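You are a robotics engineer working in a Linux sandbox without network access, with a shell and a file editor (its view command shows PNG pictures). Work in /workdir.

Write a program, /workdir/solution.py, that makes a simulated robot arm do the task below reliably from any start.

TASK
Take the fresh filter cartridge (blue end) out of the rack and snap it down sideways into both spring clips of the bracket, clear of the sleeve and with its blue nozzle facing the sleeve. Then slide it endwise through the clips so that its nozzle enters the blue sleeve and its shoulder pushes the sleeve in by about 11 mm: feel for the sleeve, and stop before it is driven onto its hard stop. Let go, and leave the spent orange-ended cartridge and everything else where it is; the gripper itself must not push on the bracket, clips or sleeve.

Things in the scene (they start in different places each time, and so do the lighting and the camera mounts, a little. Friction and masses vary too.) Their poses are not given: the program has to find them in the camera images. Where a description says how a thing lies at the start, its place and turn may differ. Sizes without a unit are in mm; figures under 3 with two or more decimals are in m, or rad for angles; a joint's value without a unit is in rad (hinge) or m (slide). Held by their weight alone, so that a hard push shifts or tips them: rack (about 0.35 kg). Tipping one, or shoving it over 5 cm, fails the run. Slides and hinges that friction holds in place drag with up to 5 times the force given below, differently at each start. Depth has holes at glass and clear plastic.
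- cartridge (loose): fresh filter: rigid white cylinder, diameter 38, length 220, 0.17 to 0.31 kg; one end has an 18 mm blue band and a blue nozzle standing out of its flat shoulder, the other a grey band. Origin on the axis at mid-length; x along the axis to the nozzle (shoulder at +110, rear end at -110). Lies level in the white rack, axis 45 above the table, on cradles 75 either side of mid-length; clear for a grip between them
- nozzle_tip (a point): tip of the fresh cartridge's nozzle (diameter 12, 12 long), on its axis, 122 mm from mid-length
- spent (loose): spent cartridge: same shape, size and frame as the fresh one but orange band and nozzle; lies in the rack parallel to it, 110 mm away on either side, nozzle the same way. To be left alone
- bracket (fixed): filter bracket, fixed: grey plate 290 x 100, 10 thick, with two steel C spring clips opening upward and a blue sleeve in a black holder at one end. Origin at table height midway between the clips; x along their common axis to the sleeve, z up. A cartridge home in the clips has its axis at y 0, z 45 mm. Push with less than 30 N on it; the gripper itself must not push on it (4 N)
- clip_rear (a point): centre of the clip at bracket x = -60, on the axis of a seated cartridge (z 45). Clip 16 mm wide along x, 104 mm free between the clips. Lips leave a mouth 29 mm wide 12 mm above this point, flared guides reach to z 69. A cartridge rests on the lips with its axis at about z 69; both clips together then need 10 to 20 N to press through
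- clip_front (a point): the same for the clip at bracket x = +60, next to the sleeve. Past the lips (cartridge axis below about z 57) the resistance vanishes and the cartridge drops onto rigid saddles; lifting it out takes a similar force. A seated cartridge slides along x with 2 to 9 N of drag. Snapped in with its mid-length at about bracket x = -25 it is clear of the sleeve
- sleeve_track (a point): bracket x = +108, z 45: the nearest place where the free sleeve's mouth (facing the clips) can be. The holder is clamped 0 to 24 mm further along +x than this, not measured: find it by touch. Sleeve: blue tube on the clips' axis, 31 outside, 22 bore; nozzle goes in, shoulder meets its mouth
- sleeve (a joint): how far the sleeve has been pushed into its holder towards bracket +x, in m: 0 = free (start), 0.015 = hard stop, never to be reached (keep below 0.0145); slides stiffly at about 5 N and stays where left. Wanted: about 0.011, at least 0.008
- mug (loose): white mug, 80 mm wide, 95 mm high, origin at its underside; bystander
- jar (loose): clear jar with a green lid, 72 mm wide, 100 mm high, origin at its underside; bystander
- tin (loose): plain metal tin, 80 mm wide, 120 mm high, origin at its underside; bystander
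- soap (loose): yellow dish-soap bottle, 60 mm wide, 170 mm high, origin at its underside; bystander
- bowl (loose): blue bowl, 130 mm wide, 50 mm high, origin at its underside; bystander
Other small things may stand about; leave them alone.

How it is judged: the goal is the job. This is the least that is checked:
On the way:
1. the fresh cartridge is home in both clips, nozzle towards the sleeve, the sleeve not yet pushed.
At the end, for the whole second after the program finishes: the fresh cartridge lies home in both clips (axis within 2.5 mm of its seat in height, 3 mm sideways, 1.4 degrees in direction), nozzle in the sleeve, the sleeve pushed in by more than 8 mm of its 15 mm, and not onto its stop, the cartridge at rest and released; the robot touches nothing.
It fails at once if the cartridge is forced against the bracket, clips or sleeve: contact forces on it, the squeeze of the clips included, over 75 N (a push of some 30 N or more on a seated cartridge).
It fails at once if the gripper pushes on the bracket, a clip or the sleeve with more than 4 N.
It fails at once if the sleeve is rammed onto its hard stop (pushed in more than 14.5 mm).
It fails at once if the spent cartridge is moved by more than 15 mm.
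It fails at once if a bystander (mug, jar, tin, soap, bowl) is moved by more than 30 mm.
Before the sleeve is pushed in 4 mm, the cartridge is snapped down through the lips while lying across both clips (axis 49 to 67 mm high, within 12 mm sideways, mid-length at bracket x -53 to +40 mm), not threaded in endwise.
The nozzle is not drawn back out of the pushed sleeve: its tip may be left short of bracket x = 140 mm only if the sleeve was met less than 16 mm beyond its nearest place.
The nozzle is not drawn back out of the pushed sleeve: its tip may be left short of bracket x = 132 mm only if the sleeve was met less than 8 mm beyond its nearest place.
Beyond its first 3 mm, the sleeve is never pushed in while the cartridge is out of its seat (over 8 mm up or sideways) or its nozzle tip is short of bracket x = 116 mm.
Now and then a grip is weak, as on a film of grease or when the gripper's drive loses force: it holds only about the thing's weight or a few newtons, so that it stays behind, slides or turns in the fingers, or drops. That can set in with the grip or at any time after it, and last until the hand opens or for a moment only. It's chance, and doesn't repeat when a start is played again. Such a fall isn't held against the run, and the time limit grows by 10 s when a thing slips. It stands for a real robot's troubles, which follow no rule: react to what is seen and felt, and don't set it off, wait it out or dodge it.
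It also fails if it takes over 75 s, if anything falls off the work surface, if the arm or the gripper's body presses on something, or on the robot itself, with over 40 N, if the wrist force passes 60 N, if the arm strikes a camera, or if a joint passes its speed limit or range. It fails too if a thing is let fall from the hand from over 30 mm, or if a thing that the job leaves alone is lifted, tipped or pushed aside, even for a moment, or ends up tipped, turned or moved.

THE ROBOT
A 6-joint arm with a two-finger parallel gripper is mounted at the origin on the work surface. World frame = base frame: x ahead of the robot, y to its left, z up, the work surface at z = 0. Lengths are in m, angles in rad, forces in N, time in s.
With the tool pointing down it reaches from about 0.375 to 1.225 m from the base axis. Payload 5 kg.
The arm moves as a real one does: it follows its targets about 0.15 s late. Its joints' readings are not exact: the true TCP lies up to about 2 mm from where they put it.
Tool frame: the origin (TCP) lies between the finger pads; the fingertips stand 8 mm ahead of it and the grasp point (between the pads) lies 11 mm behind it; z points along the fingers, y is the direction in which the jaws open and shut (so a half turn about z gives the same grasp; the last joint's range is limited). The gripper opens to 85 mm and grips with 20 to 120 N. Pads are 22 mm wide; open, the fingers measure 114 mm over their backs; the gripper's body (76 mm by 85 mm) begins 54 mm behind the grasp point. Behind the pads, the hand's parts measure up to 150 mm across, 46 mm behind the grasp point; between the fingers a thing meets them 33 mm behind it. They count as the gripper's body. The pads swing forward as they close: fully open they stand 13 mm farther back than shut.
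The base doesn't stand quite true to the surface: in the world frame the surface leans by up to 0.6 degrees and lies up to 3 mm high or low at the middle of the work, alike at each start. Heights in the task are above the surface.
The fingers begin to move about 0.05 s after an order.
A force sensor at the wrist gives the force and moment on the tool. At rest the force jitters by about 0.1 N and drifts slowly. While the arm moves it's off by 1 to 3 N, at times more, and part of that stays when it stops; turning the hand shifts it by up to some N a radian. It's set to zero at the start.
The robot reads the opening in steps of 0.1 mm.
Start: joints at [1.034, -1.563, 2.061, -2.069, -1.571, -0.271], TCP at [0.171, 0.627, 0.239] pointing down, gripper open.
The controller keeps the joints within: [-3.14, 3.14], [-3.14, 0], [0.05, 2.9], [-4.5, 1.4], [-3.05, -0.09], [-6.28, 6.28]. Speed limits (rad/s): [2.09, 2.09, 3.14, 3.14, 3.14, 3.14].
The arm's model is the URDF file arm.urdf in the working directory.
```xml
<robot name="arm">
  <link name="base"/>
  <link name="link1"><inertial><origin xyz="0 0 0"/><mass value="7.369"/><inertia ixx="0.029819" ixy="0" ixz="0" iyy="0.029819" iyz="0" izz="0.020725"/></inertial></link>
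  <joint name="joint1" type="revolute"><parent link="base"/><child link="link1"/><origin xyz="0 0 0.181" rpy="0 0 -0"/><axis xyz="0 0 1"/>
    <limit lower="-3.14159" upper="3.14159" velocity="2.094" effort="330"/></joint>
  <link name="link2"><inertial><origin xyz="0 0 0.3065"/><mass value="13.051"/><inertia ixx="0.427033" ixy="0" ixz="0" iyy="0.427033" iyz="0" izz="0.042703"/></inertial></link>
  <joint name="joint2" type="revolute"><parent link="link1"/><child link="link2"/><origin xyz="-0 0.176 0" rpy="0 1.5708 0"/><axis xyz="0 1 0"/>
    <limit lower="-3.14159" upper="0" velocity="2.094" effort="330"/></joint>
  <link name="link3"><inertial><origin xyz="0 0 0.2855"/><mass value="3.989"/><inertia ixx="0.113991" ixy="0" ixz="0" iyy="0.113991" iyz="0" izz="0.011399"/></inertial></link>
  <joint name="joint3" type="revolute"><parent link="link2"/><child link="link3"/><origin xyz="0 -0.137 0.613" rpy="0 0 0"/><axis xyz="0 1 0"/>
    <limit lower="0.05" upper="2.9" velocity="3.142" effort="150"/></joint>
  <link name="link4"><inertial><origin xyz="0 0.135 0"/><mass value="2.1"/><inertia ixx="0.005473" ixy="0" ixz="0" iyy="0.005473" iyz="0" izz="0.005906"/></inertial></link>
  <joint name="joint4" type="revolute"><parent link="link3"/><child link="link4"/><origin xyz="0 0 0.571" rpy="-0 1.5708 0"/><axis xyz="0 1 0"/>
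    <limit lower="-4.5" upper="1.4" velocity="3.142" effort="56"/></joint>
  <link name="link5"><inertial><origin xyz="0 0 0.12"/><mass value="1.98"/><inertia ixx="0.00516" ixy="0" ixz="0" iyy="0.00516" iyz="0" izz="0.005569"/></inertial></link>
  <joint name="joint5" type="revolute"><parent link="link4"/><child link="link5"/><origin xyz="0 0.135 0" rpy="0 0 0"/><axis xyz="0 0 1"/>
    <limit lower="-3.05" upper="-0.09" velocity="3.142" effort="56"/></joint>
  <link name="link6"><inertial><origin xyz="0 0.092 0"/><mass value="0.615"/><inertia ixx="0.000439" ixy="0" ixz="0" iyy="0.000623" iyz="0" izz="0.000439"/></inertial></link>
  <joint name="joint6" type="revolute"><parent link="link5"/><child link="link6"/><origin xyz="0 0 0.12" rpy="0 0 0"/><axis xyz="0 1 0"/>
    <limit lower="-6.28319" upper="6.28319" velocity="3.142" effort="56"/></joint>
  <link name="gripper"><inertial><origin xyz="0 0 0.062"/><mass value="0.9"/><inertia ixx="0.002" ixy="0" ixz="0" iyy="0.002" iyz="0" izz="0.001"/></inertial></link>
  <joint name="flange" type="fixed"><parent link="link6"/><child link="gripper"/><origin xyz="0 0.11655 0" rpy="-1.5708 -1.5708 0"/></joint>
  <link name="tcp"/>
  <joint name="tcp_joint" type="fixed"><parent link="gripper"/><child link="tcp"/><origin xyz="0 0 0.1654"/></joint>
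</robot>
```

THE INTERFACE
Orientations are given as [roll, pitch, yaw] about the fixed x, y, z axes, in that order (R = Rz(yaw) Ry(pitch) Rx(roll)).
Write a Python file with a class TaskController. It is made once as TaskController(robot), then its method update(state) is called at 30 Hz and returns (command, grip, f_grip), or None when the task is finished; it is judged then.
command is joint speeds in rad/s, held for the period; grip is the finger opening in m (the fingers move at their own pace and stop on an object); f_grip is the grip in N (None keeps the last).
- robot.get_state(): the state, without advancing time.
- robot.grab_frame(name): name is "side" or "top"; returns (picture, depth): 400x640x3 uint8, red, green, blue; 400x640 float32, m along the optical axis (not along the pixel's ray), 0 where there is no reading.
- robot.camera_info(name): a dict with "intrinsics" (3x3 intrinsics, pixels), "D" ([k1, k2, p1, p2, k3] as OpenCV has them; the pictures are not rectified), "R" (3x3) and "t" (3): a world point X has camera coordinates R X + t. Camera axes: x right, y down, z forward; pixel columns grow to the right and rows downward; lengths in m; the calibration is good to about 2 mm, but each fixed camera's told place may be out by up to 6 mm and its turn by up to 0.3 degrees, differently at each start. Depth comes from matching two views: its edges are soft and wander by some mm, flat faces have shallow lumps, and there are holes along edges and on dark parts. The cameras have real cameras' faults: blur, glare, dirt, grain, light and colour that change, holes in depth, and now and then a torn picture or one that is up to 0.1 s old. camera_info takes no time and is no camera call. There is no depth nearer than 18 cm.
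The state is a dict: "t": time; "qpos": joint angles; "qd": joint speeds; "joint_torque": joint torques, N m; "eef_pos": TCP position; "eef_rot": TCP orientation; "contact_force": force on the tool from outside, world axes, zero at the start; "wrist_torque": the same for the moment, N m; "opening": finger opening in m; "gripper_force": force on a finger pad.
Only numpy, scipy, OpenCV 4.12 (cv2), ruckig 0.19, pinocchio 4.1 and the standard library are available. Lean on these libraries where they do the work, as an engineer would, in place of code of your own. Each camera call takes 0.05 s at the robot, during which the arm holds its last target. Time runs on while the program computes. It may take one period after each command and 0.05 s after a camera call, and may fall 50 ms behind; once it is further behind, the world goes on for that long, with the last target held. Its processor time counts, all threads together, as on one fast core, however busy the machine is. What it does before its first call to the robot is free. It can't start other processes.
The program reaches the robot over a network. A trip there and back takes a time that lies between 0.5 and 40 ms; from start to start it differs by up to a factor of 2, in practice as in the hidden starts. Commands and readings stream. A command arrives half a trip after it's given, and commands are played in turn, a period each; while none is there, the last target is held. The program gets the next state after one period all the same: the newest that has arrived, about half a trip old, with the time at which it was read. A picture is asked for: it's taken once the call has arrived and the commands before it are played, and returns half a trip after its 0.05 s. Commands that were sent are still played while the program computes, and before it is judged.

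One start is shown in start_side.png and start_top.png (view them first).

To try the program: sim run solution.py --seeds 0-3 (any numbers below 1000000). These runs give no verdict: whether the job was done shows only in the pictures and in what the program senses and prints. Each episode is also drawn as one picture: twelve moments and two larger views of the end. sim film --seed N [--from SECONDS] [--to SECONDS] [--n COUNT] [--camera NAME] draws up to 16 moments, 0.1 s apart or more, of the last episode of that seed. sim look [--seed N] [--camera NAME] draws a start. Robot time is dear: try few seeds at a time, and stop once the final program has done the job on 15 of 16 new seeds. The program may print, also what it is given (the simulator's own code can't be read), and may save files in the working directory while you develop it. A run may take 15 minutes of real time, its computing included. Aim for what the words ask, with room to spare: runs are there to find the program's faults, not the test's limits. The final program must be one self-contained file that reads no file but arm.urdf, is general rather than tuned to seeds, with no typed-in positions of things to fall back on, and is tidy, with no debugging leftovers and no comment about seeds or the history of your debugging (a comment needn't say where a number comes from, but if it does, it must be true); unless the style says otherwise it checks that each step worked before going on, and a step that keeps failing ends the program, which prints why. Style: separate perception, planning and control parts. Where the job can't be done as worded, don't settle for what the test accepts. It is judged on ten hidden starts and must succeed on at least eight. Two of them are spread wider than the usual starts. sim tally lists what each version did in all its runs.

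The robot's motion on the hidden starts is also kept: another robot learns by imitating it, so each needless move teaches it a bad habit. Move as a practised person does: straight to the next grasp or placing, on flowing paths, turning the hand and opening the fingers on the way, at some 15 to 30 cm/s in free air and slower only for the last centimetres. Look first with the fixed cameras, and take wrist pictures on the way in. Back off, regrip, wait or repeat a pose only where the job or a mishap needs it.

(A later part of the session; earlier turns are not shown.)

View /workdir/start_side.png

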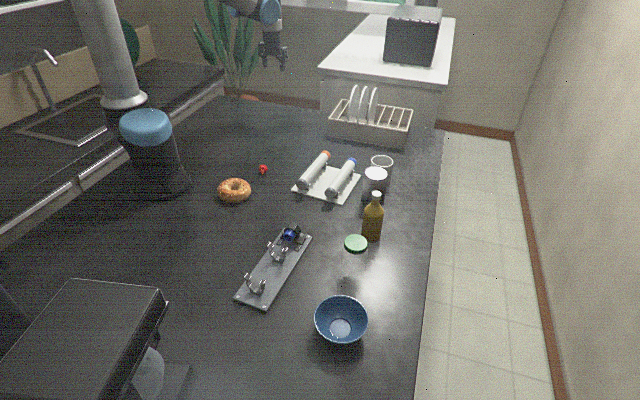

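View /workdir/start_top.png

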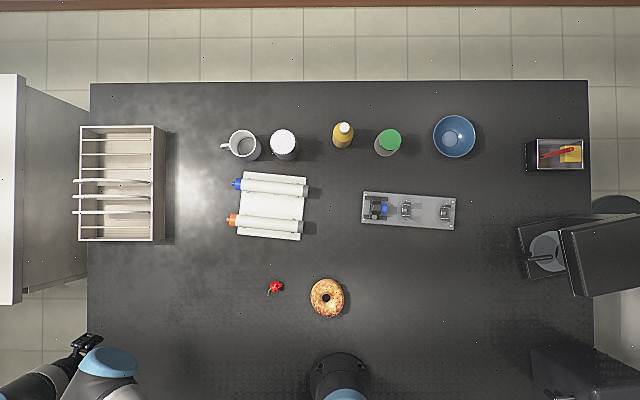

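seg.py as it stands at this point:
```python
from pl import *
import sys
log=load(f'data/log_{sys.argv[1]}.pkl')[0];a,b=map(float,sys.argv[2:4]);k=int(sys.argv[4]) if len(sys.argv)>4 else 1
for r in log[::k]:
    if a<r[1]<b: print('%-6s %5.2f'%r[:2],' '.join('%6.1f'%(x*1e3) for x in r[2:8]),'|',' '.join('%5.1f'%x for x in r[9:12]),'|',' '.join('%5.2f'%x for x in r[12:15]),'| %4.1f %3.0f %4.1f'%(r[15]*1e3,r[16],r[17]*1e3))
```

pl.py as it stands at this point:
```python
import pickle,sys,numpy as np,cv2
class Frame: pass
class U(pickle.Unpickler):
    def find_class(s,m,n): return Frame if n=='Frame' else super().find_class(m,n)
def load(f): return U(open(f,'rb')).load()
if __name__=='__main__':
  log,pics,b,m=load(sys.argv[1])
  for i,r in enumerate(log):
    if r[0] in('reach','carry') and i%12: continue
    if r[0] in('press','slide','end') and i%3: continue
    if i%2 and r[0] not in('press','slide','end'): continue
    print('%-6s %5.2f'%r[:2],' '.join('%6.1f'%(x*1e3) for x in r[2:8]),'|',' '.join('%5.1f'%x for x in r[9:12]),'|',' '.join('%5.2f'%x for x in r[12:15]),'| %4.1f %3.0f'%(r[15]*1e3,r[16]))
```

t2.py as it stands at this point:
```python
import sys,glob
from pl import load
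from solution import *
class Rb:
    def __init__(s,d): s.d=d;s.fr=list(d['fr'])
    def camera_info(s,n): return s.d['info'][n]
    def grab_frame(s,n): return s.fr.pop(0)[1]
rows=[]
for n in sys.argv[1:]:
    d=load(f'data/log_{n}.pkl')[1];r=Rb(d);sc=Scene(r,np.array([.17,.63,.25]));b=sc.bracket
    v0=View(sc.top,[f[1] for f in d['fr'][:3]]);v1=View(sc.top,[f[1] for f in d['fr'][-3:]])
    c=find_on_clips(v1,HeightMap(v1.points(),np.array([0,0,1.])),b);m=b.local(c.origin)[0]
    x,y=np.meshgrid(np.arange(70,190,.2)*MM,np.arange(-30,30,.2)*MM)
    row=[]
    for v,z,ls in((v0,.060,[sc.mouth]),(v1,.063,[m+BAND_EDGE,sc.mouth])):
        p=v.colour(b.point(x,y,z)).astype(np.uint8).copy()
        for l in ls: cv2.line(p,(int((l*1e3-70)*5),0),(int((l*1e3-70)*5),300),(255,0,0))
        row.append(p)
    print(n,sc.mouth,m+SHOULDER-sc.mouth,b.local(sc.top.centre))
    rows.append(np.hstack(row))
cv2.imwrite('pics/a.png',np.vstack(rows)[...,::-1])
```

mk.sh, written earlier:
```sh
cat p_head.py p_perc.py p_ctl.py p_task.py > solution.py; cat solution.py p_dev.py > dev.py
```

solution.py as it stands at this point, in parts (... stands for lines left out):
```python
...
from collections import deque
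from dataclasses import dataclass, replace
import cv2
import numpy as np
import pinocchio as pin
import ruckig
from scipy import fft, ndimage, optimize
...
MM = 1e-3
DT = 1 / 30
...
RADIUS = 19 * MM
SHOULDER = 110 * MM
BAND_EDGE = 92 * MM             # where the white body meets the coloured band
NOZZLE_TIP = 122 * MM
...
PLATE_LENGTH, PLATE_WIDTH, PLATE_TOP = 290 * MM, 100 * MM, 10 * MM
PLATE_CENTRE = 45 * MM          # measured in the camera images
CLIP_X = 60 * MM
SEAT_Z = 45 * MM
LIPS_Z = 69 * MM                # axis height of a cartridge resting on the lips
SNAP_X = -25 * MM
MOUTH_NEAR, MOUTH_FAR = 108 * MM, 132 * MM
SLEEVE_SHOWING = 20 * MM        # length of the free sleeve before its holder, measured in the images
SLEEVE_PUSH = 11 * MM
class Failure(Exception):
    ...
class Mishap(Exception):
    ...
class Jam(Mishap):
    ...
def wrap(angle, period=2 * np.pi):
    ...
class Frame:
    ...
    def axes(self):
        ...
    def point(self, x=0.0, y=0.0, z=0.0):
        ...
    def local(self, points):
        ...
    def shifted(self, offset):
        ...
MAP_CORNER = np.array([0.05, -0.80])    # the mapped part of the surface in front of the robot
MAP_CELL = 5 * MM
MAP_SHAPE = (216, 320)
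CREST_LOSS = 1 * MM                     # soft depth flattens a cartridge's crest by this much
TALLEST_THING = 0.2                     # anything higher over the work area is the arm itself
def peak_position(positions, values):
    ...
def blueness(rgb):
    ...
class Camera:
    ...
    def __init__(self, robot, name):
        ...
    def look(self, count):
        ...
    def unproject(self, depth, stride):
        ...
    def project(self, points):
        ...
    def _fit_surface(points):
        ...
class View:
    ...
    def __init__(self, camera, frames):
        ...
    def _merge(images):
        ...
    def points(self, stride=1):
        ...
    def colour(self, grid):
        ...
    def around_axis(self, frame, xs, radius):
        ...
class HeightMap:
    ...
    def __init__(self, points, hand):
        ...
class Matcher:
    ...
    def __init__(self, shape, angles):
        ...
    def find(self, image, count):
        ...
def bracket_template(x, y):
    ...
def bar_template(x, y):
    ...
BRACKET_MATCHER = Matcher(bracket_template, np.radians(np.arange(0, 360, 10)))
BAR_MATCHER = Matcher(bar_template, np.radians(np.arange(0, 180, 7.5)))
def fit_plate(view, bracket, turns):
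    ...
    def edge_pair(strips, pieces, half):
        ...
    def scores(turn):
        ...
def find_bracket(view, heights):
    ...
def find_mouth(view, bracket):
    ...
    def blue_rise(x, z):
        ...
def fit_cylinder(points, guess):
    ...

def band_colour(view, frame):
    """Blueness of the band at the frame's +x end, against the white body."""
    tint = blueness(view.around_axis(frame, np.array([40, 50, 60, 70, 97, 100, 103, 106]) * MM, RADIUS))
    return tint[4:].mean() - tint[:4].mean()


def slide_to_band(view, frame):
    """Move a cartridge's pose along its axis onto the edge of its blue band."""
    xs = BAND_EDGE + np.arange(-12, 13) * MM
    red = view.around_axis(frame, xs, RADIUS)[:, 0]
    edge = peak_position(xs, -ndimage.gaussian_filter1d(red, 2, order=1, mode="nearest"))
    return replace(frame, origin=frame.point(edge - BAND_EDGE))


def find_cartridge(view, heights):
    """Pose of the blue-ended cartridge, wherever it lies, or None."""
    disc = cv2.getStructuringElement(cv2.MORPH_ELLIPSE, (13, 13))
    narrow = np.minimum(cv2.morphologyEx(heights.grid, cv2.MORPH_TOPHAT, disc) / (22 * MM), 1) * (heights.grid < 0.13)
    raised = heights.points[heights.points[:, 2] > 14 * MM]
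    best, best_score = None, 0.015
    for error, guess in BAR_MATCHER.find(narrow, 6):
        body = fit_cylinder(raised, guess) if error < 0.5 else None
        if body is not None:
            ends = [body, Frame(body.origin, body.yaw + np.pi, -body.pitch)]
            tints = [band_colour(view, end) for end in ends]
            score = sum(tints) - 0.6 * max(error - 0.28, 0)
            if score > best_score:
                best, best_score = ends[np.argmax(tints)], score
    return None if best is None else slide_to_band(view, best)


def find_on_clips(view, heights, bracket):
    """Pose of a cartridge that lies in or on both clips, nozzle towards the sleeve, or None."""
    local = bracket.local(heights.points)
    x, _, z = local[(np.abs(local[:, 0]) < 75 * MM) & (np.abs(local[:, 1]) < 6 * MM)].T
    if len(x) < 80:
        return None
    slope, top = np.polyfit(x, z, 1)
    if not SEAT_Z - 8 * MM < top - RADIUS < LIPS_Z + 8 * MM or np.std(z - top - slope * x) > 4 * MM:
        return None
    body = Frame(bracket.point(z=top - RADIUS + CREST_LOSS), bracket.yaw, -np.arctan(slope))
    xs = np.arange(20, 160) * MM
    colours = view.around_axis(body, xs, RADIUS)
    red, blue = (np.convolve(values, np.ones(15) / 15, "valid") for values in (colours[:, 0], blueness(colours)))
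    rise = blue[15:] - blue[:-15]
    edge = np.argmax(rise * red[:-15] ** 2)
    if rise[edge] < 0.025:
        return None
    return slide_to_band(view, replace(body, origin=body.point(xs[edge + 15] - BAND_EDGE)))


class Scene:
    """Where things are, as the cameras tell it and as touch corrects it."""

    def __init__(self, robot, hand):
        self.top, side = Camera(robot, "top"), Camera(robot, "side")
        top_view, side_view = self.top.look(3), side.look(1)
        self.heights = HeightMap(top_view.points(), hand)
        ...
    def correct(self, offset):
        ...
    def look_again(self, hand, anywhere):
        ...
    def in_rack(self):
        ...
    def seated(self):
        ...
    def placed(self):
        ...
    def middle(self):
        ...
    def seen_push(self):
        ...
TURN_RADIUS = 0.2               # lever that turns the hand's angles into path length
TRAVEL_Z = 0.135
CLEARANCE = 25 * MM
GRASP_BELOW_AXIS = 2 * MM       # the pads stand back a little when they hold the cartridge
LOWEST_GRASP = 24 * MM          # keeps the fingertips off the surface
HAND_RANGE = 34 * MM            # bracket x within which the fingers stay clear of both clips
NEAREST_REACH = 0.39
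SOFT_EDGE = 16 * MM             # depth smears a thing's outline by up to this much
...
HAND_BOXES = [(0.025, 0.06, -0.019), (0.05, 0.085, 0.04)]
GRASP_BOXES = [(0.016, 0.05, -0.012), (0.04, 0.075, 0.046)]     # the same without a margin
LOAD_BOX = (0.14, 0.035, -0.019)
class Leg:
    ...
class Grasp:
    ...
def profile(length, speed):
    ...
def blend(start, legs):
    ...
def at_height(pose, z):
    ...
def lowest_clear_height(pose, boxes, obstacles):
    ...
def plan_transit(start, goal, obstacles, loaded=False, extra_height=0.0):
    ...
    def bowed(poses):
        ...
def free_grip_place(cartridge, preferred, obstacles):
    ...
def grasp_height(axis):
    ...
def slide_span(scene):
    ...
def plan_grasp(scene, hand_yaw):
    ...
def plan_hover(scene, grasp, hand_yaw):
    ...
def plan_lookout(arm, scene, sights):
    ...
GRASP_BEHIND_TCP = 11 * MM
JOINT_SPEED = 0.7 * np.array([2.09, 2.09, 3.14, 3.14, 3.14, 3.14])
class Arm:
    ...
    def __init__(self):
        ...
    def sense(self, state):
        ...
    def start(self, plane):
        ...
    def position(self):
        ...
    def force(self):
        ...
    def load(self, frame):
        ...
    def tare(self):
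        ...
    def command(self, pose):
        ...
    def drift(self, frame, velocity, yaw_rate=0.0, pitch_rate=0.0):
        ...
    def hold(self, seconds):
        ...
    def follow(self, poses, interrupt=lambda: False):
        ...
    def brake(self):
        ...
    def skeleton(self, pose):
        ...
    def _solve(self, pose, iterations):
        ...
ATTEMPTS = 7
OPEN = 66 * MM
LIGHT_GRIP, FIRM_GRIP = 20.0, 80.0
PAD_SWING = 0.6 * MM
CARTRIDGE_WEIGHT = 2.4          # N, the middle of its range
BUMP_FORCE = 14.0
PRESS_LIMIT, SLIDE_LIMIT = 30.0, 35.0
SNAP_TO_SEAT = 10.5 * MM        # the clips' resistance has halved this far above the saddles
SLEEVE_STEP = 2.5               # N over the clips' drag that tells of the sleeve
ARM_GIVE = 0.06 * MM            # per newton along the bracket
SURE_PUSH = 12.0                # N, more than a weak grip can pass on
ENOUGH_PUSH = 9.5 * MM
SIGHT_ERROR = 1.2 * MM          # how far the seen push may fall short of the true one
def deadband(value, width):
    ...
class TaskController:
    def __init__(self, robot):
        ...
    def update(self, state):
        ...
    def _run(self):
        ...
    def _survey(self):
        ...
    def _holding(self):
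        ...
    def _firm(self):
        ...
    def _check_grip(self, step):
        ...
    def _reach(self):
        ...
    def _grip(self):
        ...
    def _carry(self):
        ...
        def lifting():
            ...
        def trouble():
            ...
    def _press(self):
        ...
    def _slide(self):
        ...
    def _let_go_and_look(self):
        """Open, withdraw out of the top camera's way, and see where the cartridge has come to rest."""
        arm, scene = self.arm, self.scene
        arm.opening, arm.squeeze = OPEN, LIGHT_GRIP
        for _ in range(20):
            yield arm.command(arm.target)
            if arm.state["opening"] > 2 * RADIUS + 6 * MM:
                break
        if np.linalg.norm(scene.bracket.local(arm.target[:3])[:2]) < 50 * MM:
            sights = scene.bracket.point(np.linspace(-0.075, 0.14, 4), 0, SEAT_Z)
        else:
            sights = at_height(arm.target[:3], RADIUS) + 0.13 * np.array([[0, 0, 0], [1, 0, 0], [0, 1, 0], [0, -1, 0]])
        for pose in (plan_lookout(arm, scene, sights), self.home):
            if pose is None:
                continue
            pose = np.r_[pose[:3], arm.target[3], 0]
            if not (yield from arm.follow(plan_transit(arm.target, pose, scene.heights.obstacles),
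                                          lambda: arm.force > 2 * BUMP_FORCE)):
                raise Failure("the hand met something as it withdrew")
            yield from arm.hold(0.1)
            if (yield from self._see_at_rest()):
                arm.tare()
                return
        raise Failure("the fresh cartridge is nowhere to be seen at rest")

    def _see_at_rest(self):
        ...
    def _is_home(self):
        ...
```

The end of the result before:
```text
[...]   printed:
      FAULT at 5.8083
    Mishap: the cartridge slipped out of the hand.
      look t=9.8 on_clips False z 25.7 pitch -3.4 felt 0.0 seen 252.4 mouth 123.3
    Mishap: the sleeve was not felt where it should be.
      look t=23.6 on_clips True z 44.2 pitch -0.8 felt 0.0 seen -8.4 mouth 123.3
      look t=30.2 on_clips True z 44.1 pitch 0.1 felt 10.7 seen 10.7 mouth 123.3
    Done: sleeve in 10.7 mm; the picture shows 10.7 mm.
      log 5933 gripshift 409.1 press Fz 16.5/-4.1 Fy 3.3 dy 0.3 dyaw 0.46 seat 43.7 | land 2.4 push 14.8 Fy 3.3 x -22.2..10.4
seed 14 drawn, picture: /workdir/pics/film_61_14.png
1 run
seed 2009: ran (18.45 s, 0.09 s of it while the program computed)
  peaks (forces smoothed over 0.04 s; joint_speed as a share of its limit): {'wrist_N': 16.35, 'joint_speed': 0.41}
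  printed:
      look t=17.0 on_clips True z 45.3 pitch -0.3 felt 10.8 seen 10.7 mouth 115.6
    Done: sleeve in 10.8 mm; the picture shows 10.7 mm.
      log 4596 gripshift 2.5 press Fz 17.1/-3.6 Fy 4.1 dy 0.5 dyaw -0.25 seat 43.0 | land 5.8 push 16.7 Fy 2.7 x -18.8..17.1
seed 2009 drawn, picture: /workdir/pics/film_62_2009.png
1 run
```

```bash
cd /workdir; python3 seg.py 5933 11.5 22.3 7; cat > t6.py <<'E'
from pl import load
from solution import *
class Rb:
    def __init__(s,d): s.d=d;s.fr=list(d['fr'])
    def camera_info(s,n): return s.d['info'][n]
    def grab_frame(s,n): return s.fr.pop(0)[1]
rows=[]
for n in ('5933','5067','4402'):
    d=load(f'data/log_{n}.pkl')[1];r=Rb(d);sc=Scene(r,np.array([.17,.63,.25]))
    v=View(sc.top,[f[1] for f in d['fr'][7:10]]);c=find_cartridge(v,HeightMap(v.points(),np.array([0,0,1.])))
    x,y=np.meshgrid(np.arange(-180,180,.4)*MM,np.arange(-60,60,.4)*MM)
    p=v.colour(c.point(x,y,.016)).astype(np.uint8).copy()
    for l in(-110,92,110): cv2.line(p,(int((l+180)*2.5),0),(int((l+180)*2.5),300),(255,0,0))
    rows.append(p)
cv2.imwrite('pics/a.png',np.vstack(rows)[...,::-1])
E
python3 t6.py
```

View /workdir/pics/a.png

```text
reach  11.67  264.1  -56.7   43.8  264.2  -56.6   25.5 |  -0.1   0.1   0.1 | -0.03  0.12  0.00 | 66.0   0  0.0
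grip   11.90  264.2  -56.4   25.4  264.2  -56.6   24.0 |   0.0  -0.1   0.3 |  0.00 -0.01  0.00 | 66.0   0  0.0
grip   12.13  264.2  -56.5   24.0  264.2  -56.6   24.0 |  -0.1   0.1  -0.2 | -0.01 -0.01 -0.00 | 60.2   0  0.0
grip   12.37  264.2  -56.6   24.0  264.2  -56.6   24.0 |  -0.3  -0.1   0.1 | -0.01  0.00 -0.00 | 50.9   0  0.0
grip   12.60  264.2  -56.5   24.0  264.2  -56.6   24.0 |   0.9  -2.5   1.2 | -0.71 -0.22 -0.05 | 41.6   1  0.0
grip   12.83  264.3  -57.3   24.0  264.4  -58.3   24.0 |   0.0  -0.2   0.2 | -0.01 -0.00 -0.00 | 41.6   0  0.0
grip   13.07  264.3  -58.4   24.3  264.4  -58.3   24.6 |  -0.3  -0.1  -1.0 | -0.08  0.17 -0.02 | 36.9  44  0.0
carry  13.30  264.4  -58.3   24.6  264.4  -58.3   28.5 |  -0.2  -0.9  -0.6 | -0.26  0.11 -0.08 | 36.2  80  0.0
carry  13.53  264.6  -58.0   35.2  264.4  -58.3   64.8 |  -0.2  -0.9  -2.4 | -0.28  0.06 -0.11 | 36.2  80  0.0
carry  13.77  264.4  -58.3   76.9  264.4  -58.3  114.2 |   0.2   0.6  -0.7 | -0.01 -0.01  0.00 | 36.2  80  0.0
carry  14.00  262.8  -58.2  120.7  250.0  -55.5  134.7 |   0.8  -0.6   0.5 | -0.04 -0.16 -0.00 | 36.2  80  0.0
carry  14.23  238.5  -53.3  134.1  196.2  -44.9  135.0 |   2.1  -1.2  -0.4 | -0.05 -0.24 -0.00 | 36.2  80  0.0
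carry  14.47  179.9  -41.9  134.8  127.9  -31.4  135.0 |   0.6   1.0  -0.4 | -0.01 -0.08 -0.01 | 36.2  80  0.0
carry  14.70  112.0  -28.6  134.8   59.5  -18.0  135.0 |  -0.9   1.0  -0.2 |  0.00 -0.09  0.00 | 36.2  80  0.0
carry  14.93   44.1  -15.2  134.8   -0.3   -6.2  134.8 |  -0.3   1.0   0.5 |  0.02 -0.04 -0.00 | 36.2  80  0.0
carry  15.17   -6.9   -5.0  132.1  -22.1   -1.9  115.8 |  -1.5   0.7   0.6 |  0.05  0.06 -0.00 | 36.2  80  0.0
carry  15.40  -21.6   -2.0  106.9  -22.5   -1.8   84.7 |  -0.4   0.4  -0.7 |  0.02 -0.11  0.00 | 36.2  80  0.0
press  15.63  -22.1   -1.5   83.1  -22.5   -1.8   79.9 |   0.1  -0.3  -1.4 |  0.01 -0.17 -0.00 | 36.2  80  0.0
press  15.87  -22.3   -1.6   78.8  -22.5   -1.8   76.4 |  -0.1   0.2  -0.4 | -0.01 -0.16 -0.01 | 36.2  80  0.0
press  16.10  -22.3   -1.6   75.3  -22.5   -1.8   72.7 |  -0.1  -0.2  -0.3 |  0.00  0.00  0.00 | 36.2  80  0.0
press  16.33  -22.3   -1.6   71.6  -22.5   -1.8   69.0 |  -0.1  -0.0  -0.2 |  0.01 -0.01  0.00 | 36.2  80  0.0
press  16.57  -22.4   -1.7   68.1  -22.5   -1.8   65.3 |   0.4   0.6   5.2 |  0.24 -0.16  0.21 | 36.2  80  0.0
press  16.80  -22.9   -1.9   65.0  -22.5   -1.3   62.1 |   0.5   3.3  14.5 |  0.90 -0.31  0.31 | 36.2  81  0.0
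press  17.03  -23.2   -1.6   62.2  -22.5   -0.9   58.7 |   0.2   1.2  16.5 |  0.37 -0.36  0.24 | 36.2  81  0.0
press  17.27  -23.1   -1.4   58.6  -22.5   -0.8   55.0 |  -0.0  -0.2  14.4 | -0.03 -0.34  0.17 | 36.2  81  0.0
press  17.50  -22.9   -1.3   54.6  -22.5   -1.0   51.3 |  -0.3  -1.6   8.0 | -0.38 -0.24  0.12 | 36.2  81  0.0
press  17.73  -22.5   -1.1   50.5  -22.5   -1.1   48.4 |  -0.1  -3.3  -0.2 | -0.76  0.08  0.09 | 36.2  80  0.0
press  17.97  -22.3   -1.1   47.9  -22.5   -1.3   47.1 |  -0.5  -3.2  -2.9 | -0.80  0.16  0.08 | 36.2  80  0.0
press  18.20  -22.2   -1.2   46.5  -22.5   -1.5   46.3 |  -0.4  -2.5  -3.7 | -0.64  0.13  0.08 | 36.2  80  0.0
press  18.43  -22.2   -1.3   45.8  -22.5   -1.6   45.8 |  -0.5  -1.8  -3.8 | -0.48  0.10  0.08 | 36.2  80  0.0
press  18.67  -22.1   -1.4   45.2  -22.5   -1.7   45.3 |  -0.3  -1.6  -3.5 | -0.35  0.08  0.07 | 36.2  80  0.0
press  18.90  -22.1   -1.5   44.7  -22.5   -1.7   44.7 |  -0.4  -1.1  -3.3 | -0.25  0.06  0.08 | 36.2  80  0.0
press  19.13  -22.1   -1.5   44.2  -22.5   -1.7   44.2 |  -0.2  -0.7  -3.0 | -0.18  0.05  0.07 | 36.2  80  0.0
press  19.37  -22.2   -1.5   43.7  -22.5   -1.8   43.7 |  -0.0  -0.6  -2.0 | -0.09 -0.02  0.08 | 36.2  80  0.0
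slide  19.60  -22.1   -1.6   43.5  -20.4   -1.8   43.7 |  -2.1   0.3  -0.3 |  0.11  0.54  0.20 | 36.2  81  0.0
slide  19.83  -19.0   -1.6   43.6  -14.9   -1.8   43.7 |  -2.8   0.0  -0.9 |  0.06  0.70  0.18 | 36.2  81  0.0
slide  20.07  -13.6   -1.6   43.5   -9.3   -1.8   43.6 |  -2.4  -0.3  -1.0 |  0.04  0.68  0.16 | 36.2  81  0.0
slide  20.30   -8.0   -1.7   43.5   -3.7   -1.8   43.6 |  -2.8  -0.1  -1.1 |  0.04  0.69  0.14 | 36.2  81  0.0
slide  20.53   -2.4   -1.7   43.5    1.9   -1.8   43.6 |  -3.3  -0.0  -0.6 |  0.07  0.71  0.11 | 36.2  81  0.0
slide  20.77    3.2   -1.7   43.5    7.5   -1.8   43.6 |  -2.9   0.5  -0.6 |  0.10  0.72  0.10 | 36.2  81  0.0
slide  21.00    8.5   -1.7   43.5   11.3   -1.8   43.6 |  -2.8   0.1  -0.6 |  0.08  0.71  0.09 | 36.2  81  0.0
slide  21.23   11.9   -1.7   43.5   14.1   -1.8   43.6 |  -2.7   0.3   0.0 |  0.09  0.73  0.08 | 36.2  81  0.0
slide  21.47   14.7   -1.7   43.5   16.9   -1.8   43.6 |  -3.2   0.1  -0.4 |  0.07  0.73  0.08 | 36.2  81  0.0
slide  21.70   17.5   -1.7   43.5   19.7   -1.8   43.6 |  -3.3  -0.1   0.0 |  0.06  0.74  0.07 | 36.2  81  0.0
let_go 21.93   20.3   -1.7   43.5   22.1   -1.8   43.6 |  -3.3  -0.2   0.0 |  0.08  0.73  0.06 | 36.2  81  0.0
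let_go 22.17   22.0   -1.7   43.6   22.1   -1.8   45.5 |  -0.3   0.1   2.8 |  0.00  0.03  0.00 | 60.5   0  0.0
```

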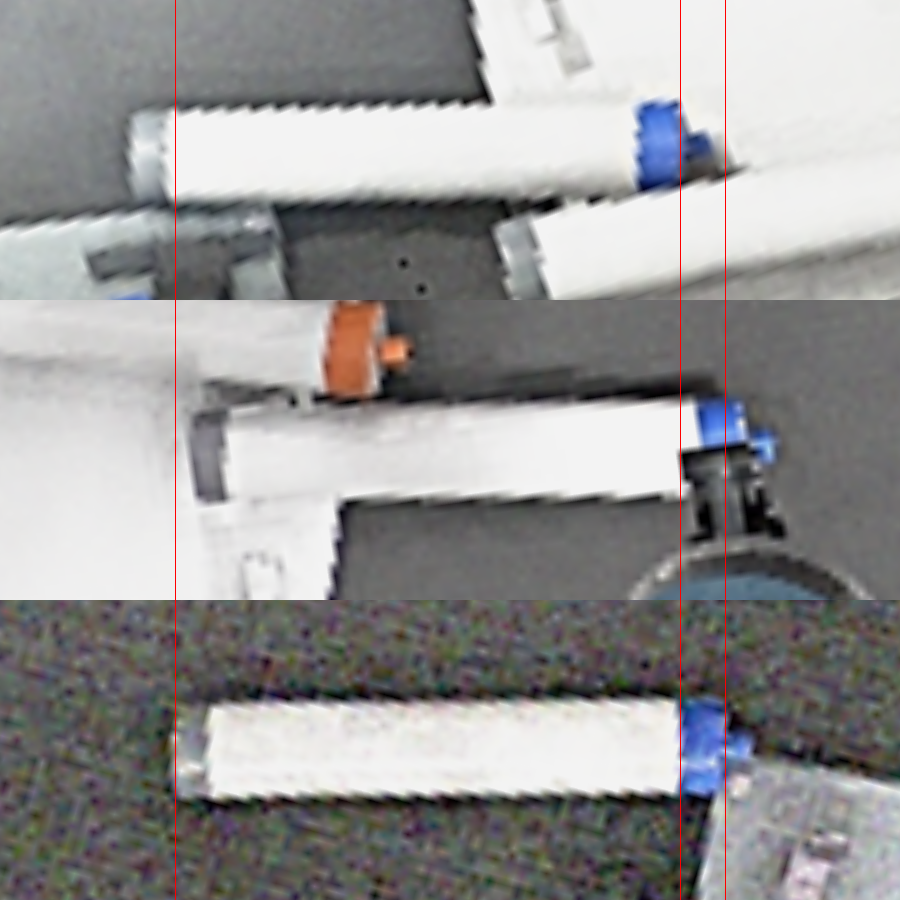

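```bash
cd /workdir; cp solution.py old_sol.py; python3 - <<'E'
s=open('p_perc.py').read()
a=s.index("def slide_to_band");b=s.index("def find_cartridge")
s=s[:a]+'''def slide_to_band(view, frame, reach):
    """Move a cartridge's pose along its axis, by up to `reach`, onto the edge of its blue band; None without one."""
    window = 15
    xs = BAND_EDGE + np.arange(-reach - window * MM, reach + window * MM, MM)
    colours = view.around_axis(frame, xs, RADIUS)
    red, blue = (np.convolve(values, np.ones(window) / window, "valid") for values in (colours[:, 0], blueness(colours)))
    rise = blue[window:] - blue[:-window]
    best = np.argmax(rise * red[:-window] ** 2)
    if rise[best] < 0.015:
        return None
    near = slice(best + window - 6, best + window + 7)
    edge = peak_position(xs[near], -ndimage.gaussian_filter1d(colours[:, 0], 2, order=1)[near])
    return replace(frame, origin=frame.point(edge - BAND_EDGE))


'''+s[b:]
s=s.replace("red, blue = (np.convolve(values, np.ones(window) / window, \"valid\") for values in (colours[:, 0], blueness(colours)))","red, blue = (np.convolve(row, np.ones(window) / window, \"valid\") for row in (colours[:, 0], blueness(colours)))")
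s=s.replace("slide_to_band(view, best)","slide_to_band(view, best, 30 * MM)")
a=s.index("    xs = np.arange(20, 160) * MM");b=s.index("class Scene")
s=s[:a]+"    return slide_to_band(view, body, 55 * MM)\n\n\n"+s[b:]
open('p_perc.py','w').write(s)
E
sh mk.sh; awk 'length>120' solution.py; python3 t6.py; cp pics/a.png pics/b.png; python3 t2.py 5357 5611 5892 4638 4402 4508 4409 5067 4557 5013 5245 5933 4596 | cut -d' ' -f1,3; python3 - <<'E'
exec(open('t3.py').read().split('ims=[]')[0])
import old_sol
print(np.array([np.linalg.norm(Scene(Rb(f),np.array([.17,.63,.25])).cartridge.origin-old_sol.Scene(Rb(f),np.array([.17,.63,.25])).cartridge.origin) for f in sorted(glob.glob('data/cap*'))])*1e3)
E
```

View /workdir/pics/b.png

```text
5357 0.01068299258418054
5611 0.01037289205612979
5892 0.011446020855366307
4638 0.01030720097803825
4402 0.010587725307804205
4508 0.010476137629790633
4409 0.010787788312357244
5067 0.01025124140014222
4557 0.011028813055367098
5013 0.010719819261355457
5245 0.011315187658434325
5933 0.010689172822690482
4596 0.01074011901389002
[0. 0. 0. 0. 0. 0. 0. 0. 0. 0. 0. 0. 0. 0. 0. 0. 0. 0. 0. 0. 0. 0. 0. 0.
 0. 0. 0. 0. 0.]
```

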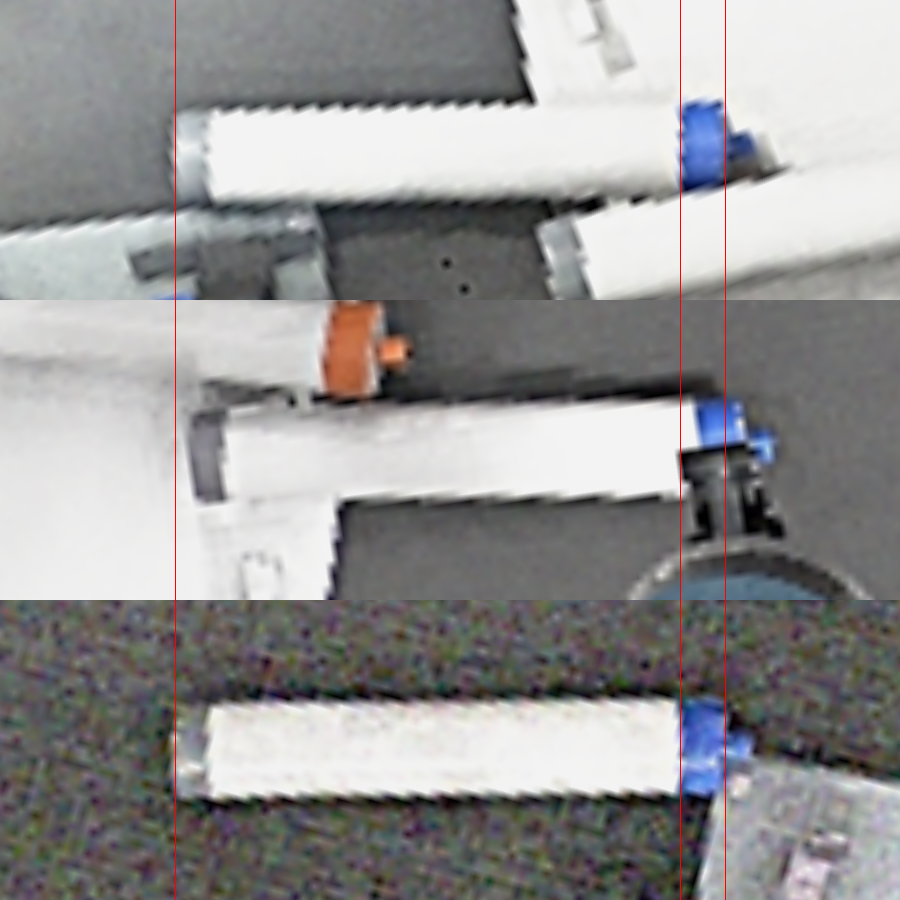

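```bash
cd /workdir; sed -i 's/RADIUS) + 0.13 \* np/RADIUS) + 0.17 * np/' p_task.py; sh mk.sh; sim run solution.py --seeds 3000-3007 | grep -v -e drawn -e printed;  sim run solution.py --seeds 3008-3015 | grep -v -e drawn -e printed
python3 - <<'E'
import glob,cv2,numpy as np
ims=[]
for s in range(3000,3016):
    im=cv2.imread(glob.glob(f'pics/film_*_{s}.png')[0]); a=im[780:1060,100:540].copy(); b=cv2.resize(im[40:225,60:240],(272,280)); e=cv2.resize(im[490:675,960:1140],(272,280))
    cv2.putText(a,str(s),(5,20),0,.7,(0,255,255),2); ims.append(np.hstack([b,e,a]))
for k in (0,1): cv2.imwrite(f'pics/ends{k}.png',np.vstack([np.hstack(ims[i:i+2]) for i in range(8*k,8*k+8,2)]))
E
```

View /workdir/pics/ends0.png

View /workdir/pics/ends1.png

```text
seed 3000: ran (17.97 s, 0.1 s of it while the program computed)
  peaks (forces smoothed over 0.04 s; joint_speed as a share of its limit): {'wrist_N': 15.86, 'joint_speed': 0.25}
    Done: sleeve in 10.7 mm; the picture shows 10.6 mm.
seed 3001: ran (17.61 s, 0.09 s of it while the program computed)
  peaks (forces smoothed over 0.04 s; joint_speed as a share of its limit): {'wrist_N': 16.66, 'joint_speed': 0.34}
    Done: sleeve in 10.7 mm; the picture shows 11.3 mm.
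seed 3002: ran (17.69 s, 0.09 s of it while the program computed)
  peaks (forces smoothed over 0.04 s; joint_speed as a share of its limit): {'wrist_N': 15.55, 'joint_speed': 0.34}
    Done: sleeve in 10.7 mm; the picture shows 10.8 mm.
seed 3003: ran (23.17 s, 0.09 s of it while the program computed)
  peaks (forces smoothed over 0.04 s; joint_speed as a share of its limit): {'wrist_N': 15.73, 'joint_speed': 0.42}
    Stopped: the fresh cartridge is nowhere to be seen at rest.
seed 3004: ran (17.94 s, 0.09 s of it while the program computed)
  peaks (forces smoothed over 0.04 s; joint_speed as a share of its limit): {'wrist_N': 15.81, 'joint_speed': 0.34}
    Done: sleeve in 10.5 mm; the picture shows 9.3 mm.
seed 3005: ran (23.23 s, 0.09 s of it while the program computed)
  peaks (forces smoothed over 0.04 s; joint_speed as a share of its limit): {'wrist_N': 17.22, 'joint_speed': 0.31}
    Mishap: the cartridge was not felt to snap in.
    Done: sleeve in 10.7 mm; the picture shows 11.1 mm.
seed 3006: ran (17.37 s, 0.1 s of it while the program computed)
  peaks (forces smoothed over 0.04 s; joint_speed as a share of its limit): {'wrist_N': 15.17, 'joint_speed': 0.28}
    Done: sleeve in 10.7 mm; the picture shows 12.6 mm.
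seed 3007: ran (17.25 s, 0.08 s of it while the program computed)
  peaks (forces smoothed over 0.04 s; joint_speed as a share of its limit): {'wrist_N': 13.62, 'joint_speed': 0.33}
    Done: sleeve in 10.7 mm; the picture shows 10.9 mm.
8 run
seed 3008: ran (18.46 s, 0.08 s of it while the program computed)
  peaks (forces smoothed over 0.04 s; joint_speed as a share of its limit): {'wrist_N': 14.79, 'joint_speed': 0.44}
    Done: sleeve in 10.7 mm; the picture shows 11.3 mm.
seed 3009: ran (23.14 s, 0.07 s of it while the program computed)
  peaks (forces smoothed over 0.04 s; joint_speed as a share of its limit): {'wrist_N': 20.27, 'joint_speed': 0.36}
    Mishap: the cartridge was not felt to snap in.
    Done: sleeve in 10.8 mm; the picture shows 11.9 mm.
seed 3010: ran (16.76 s, 0.1 s of it while the program computed)
  peaks (forces smoothed over 0.04 s; joint_speed as a share of its limit): {'wrist_N': 15.06, 'joint_speed': 0.28}
    Done: sleeve in 10.7 mm; the picture shows 10.4 mm.
seed 3011: ran (19.26 s, 0.09 s of it while the program computed)
  peaks (forces smoothed over 0.04 s; joint_speed as a share of its limit): {'wrist_N': 17.44, 'joint_speed': 0.38}
    Done: sleeve in 10.7 mm; the picture shows 11.4 mm.
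seed 3012: ran (17.62 s, 0.08 s of it while the program computed)
  peaks (forces smoothed over 0.04 s; joint_speed as a share of its limit): {'wrist_N': 16.14, 'joint_speed': 0.35}
    Done: sleeve in 10.7 mm; the picture shows 11.2 mm.
seed 3013: ran (17.55 s, 0.07 s of it while the program computed)
  peaks (forces smoothed over 0.04 s; joint_speed as a share of its limit): {'wrist_N': 15.71, 'joint_speed': 0.28}
    Done: sleeve in 10.7 mm; the picture shows 11.1 mm.
seed 3014: ran (17.25 s, 0.07 s of it while the program computed)
  peaks (forces smoothed over 0.04 s; joint_speed as a share of its limit): {'wrist_N': 14.46, 'joint_speed': 0.29}
    Done: sleeve in 10.7 mm; the picture shows 10.3 mm.
seed 3015: ran (17.63 s, 0.08 s of it while the program computed)
  peaks (forces smoothed over 0.04 s; joint_speed as a share of its limit): {'wrist_N': 12.58, 'joint_speed': 0.32}
    Done: sleeve in 10.8 mm; the picture shows 10.8 mm.
8 run
```

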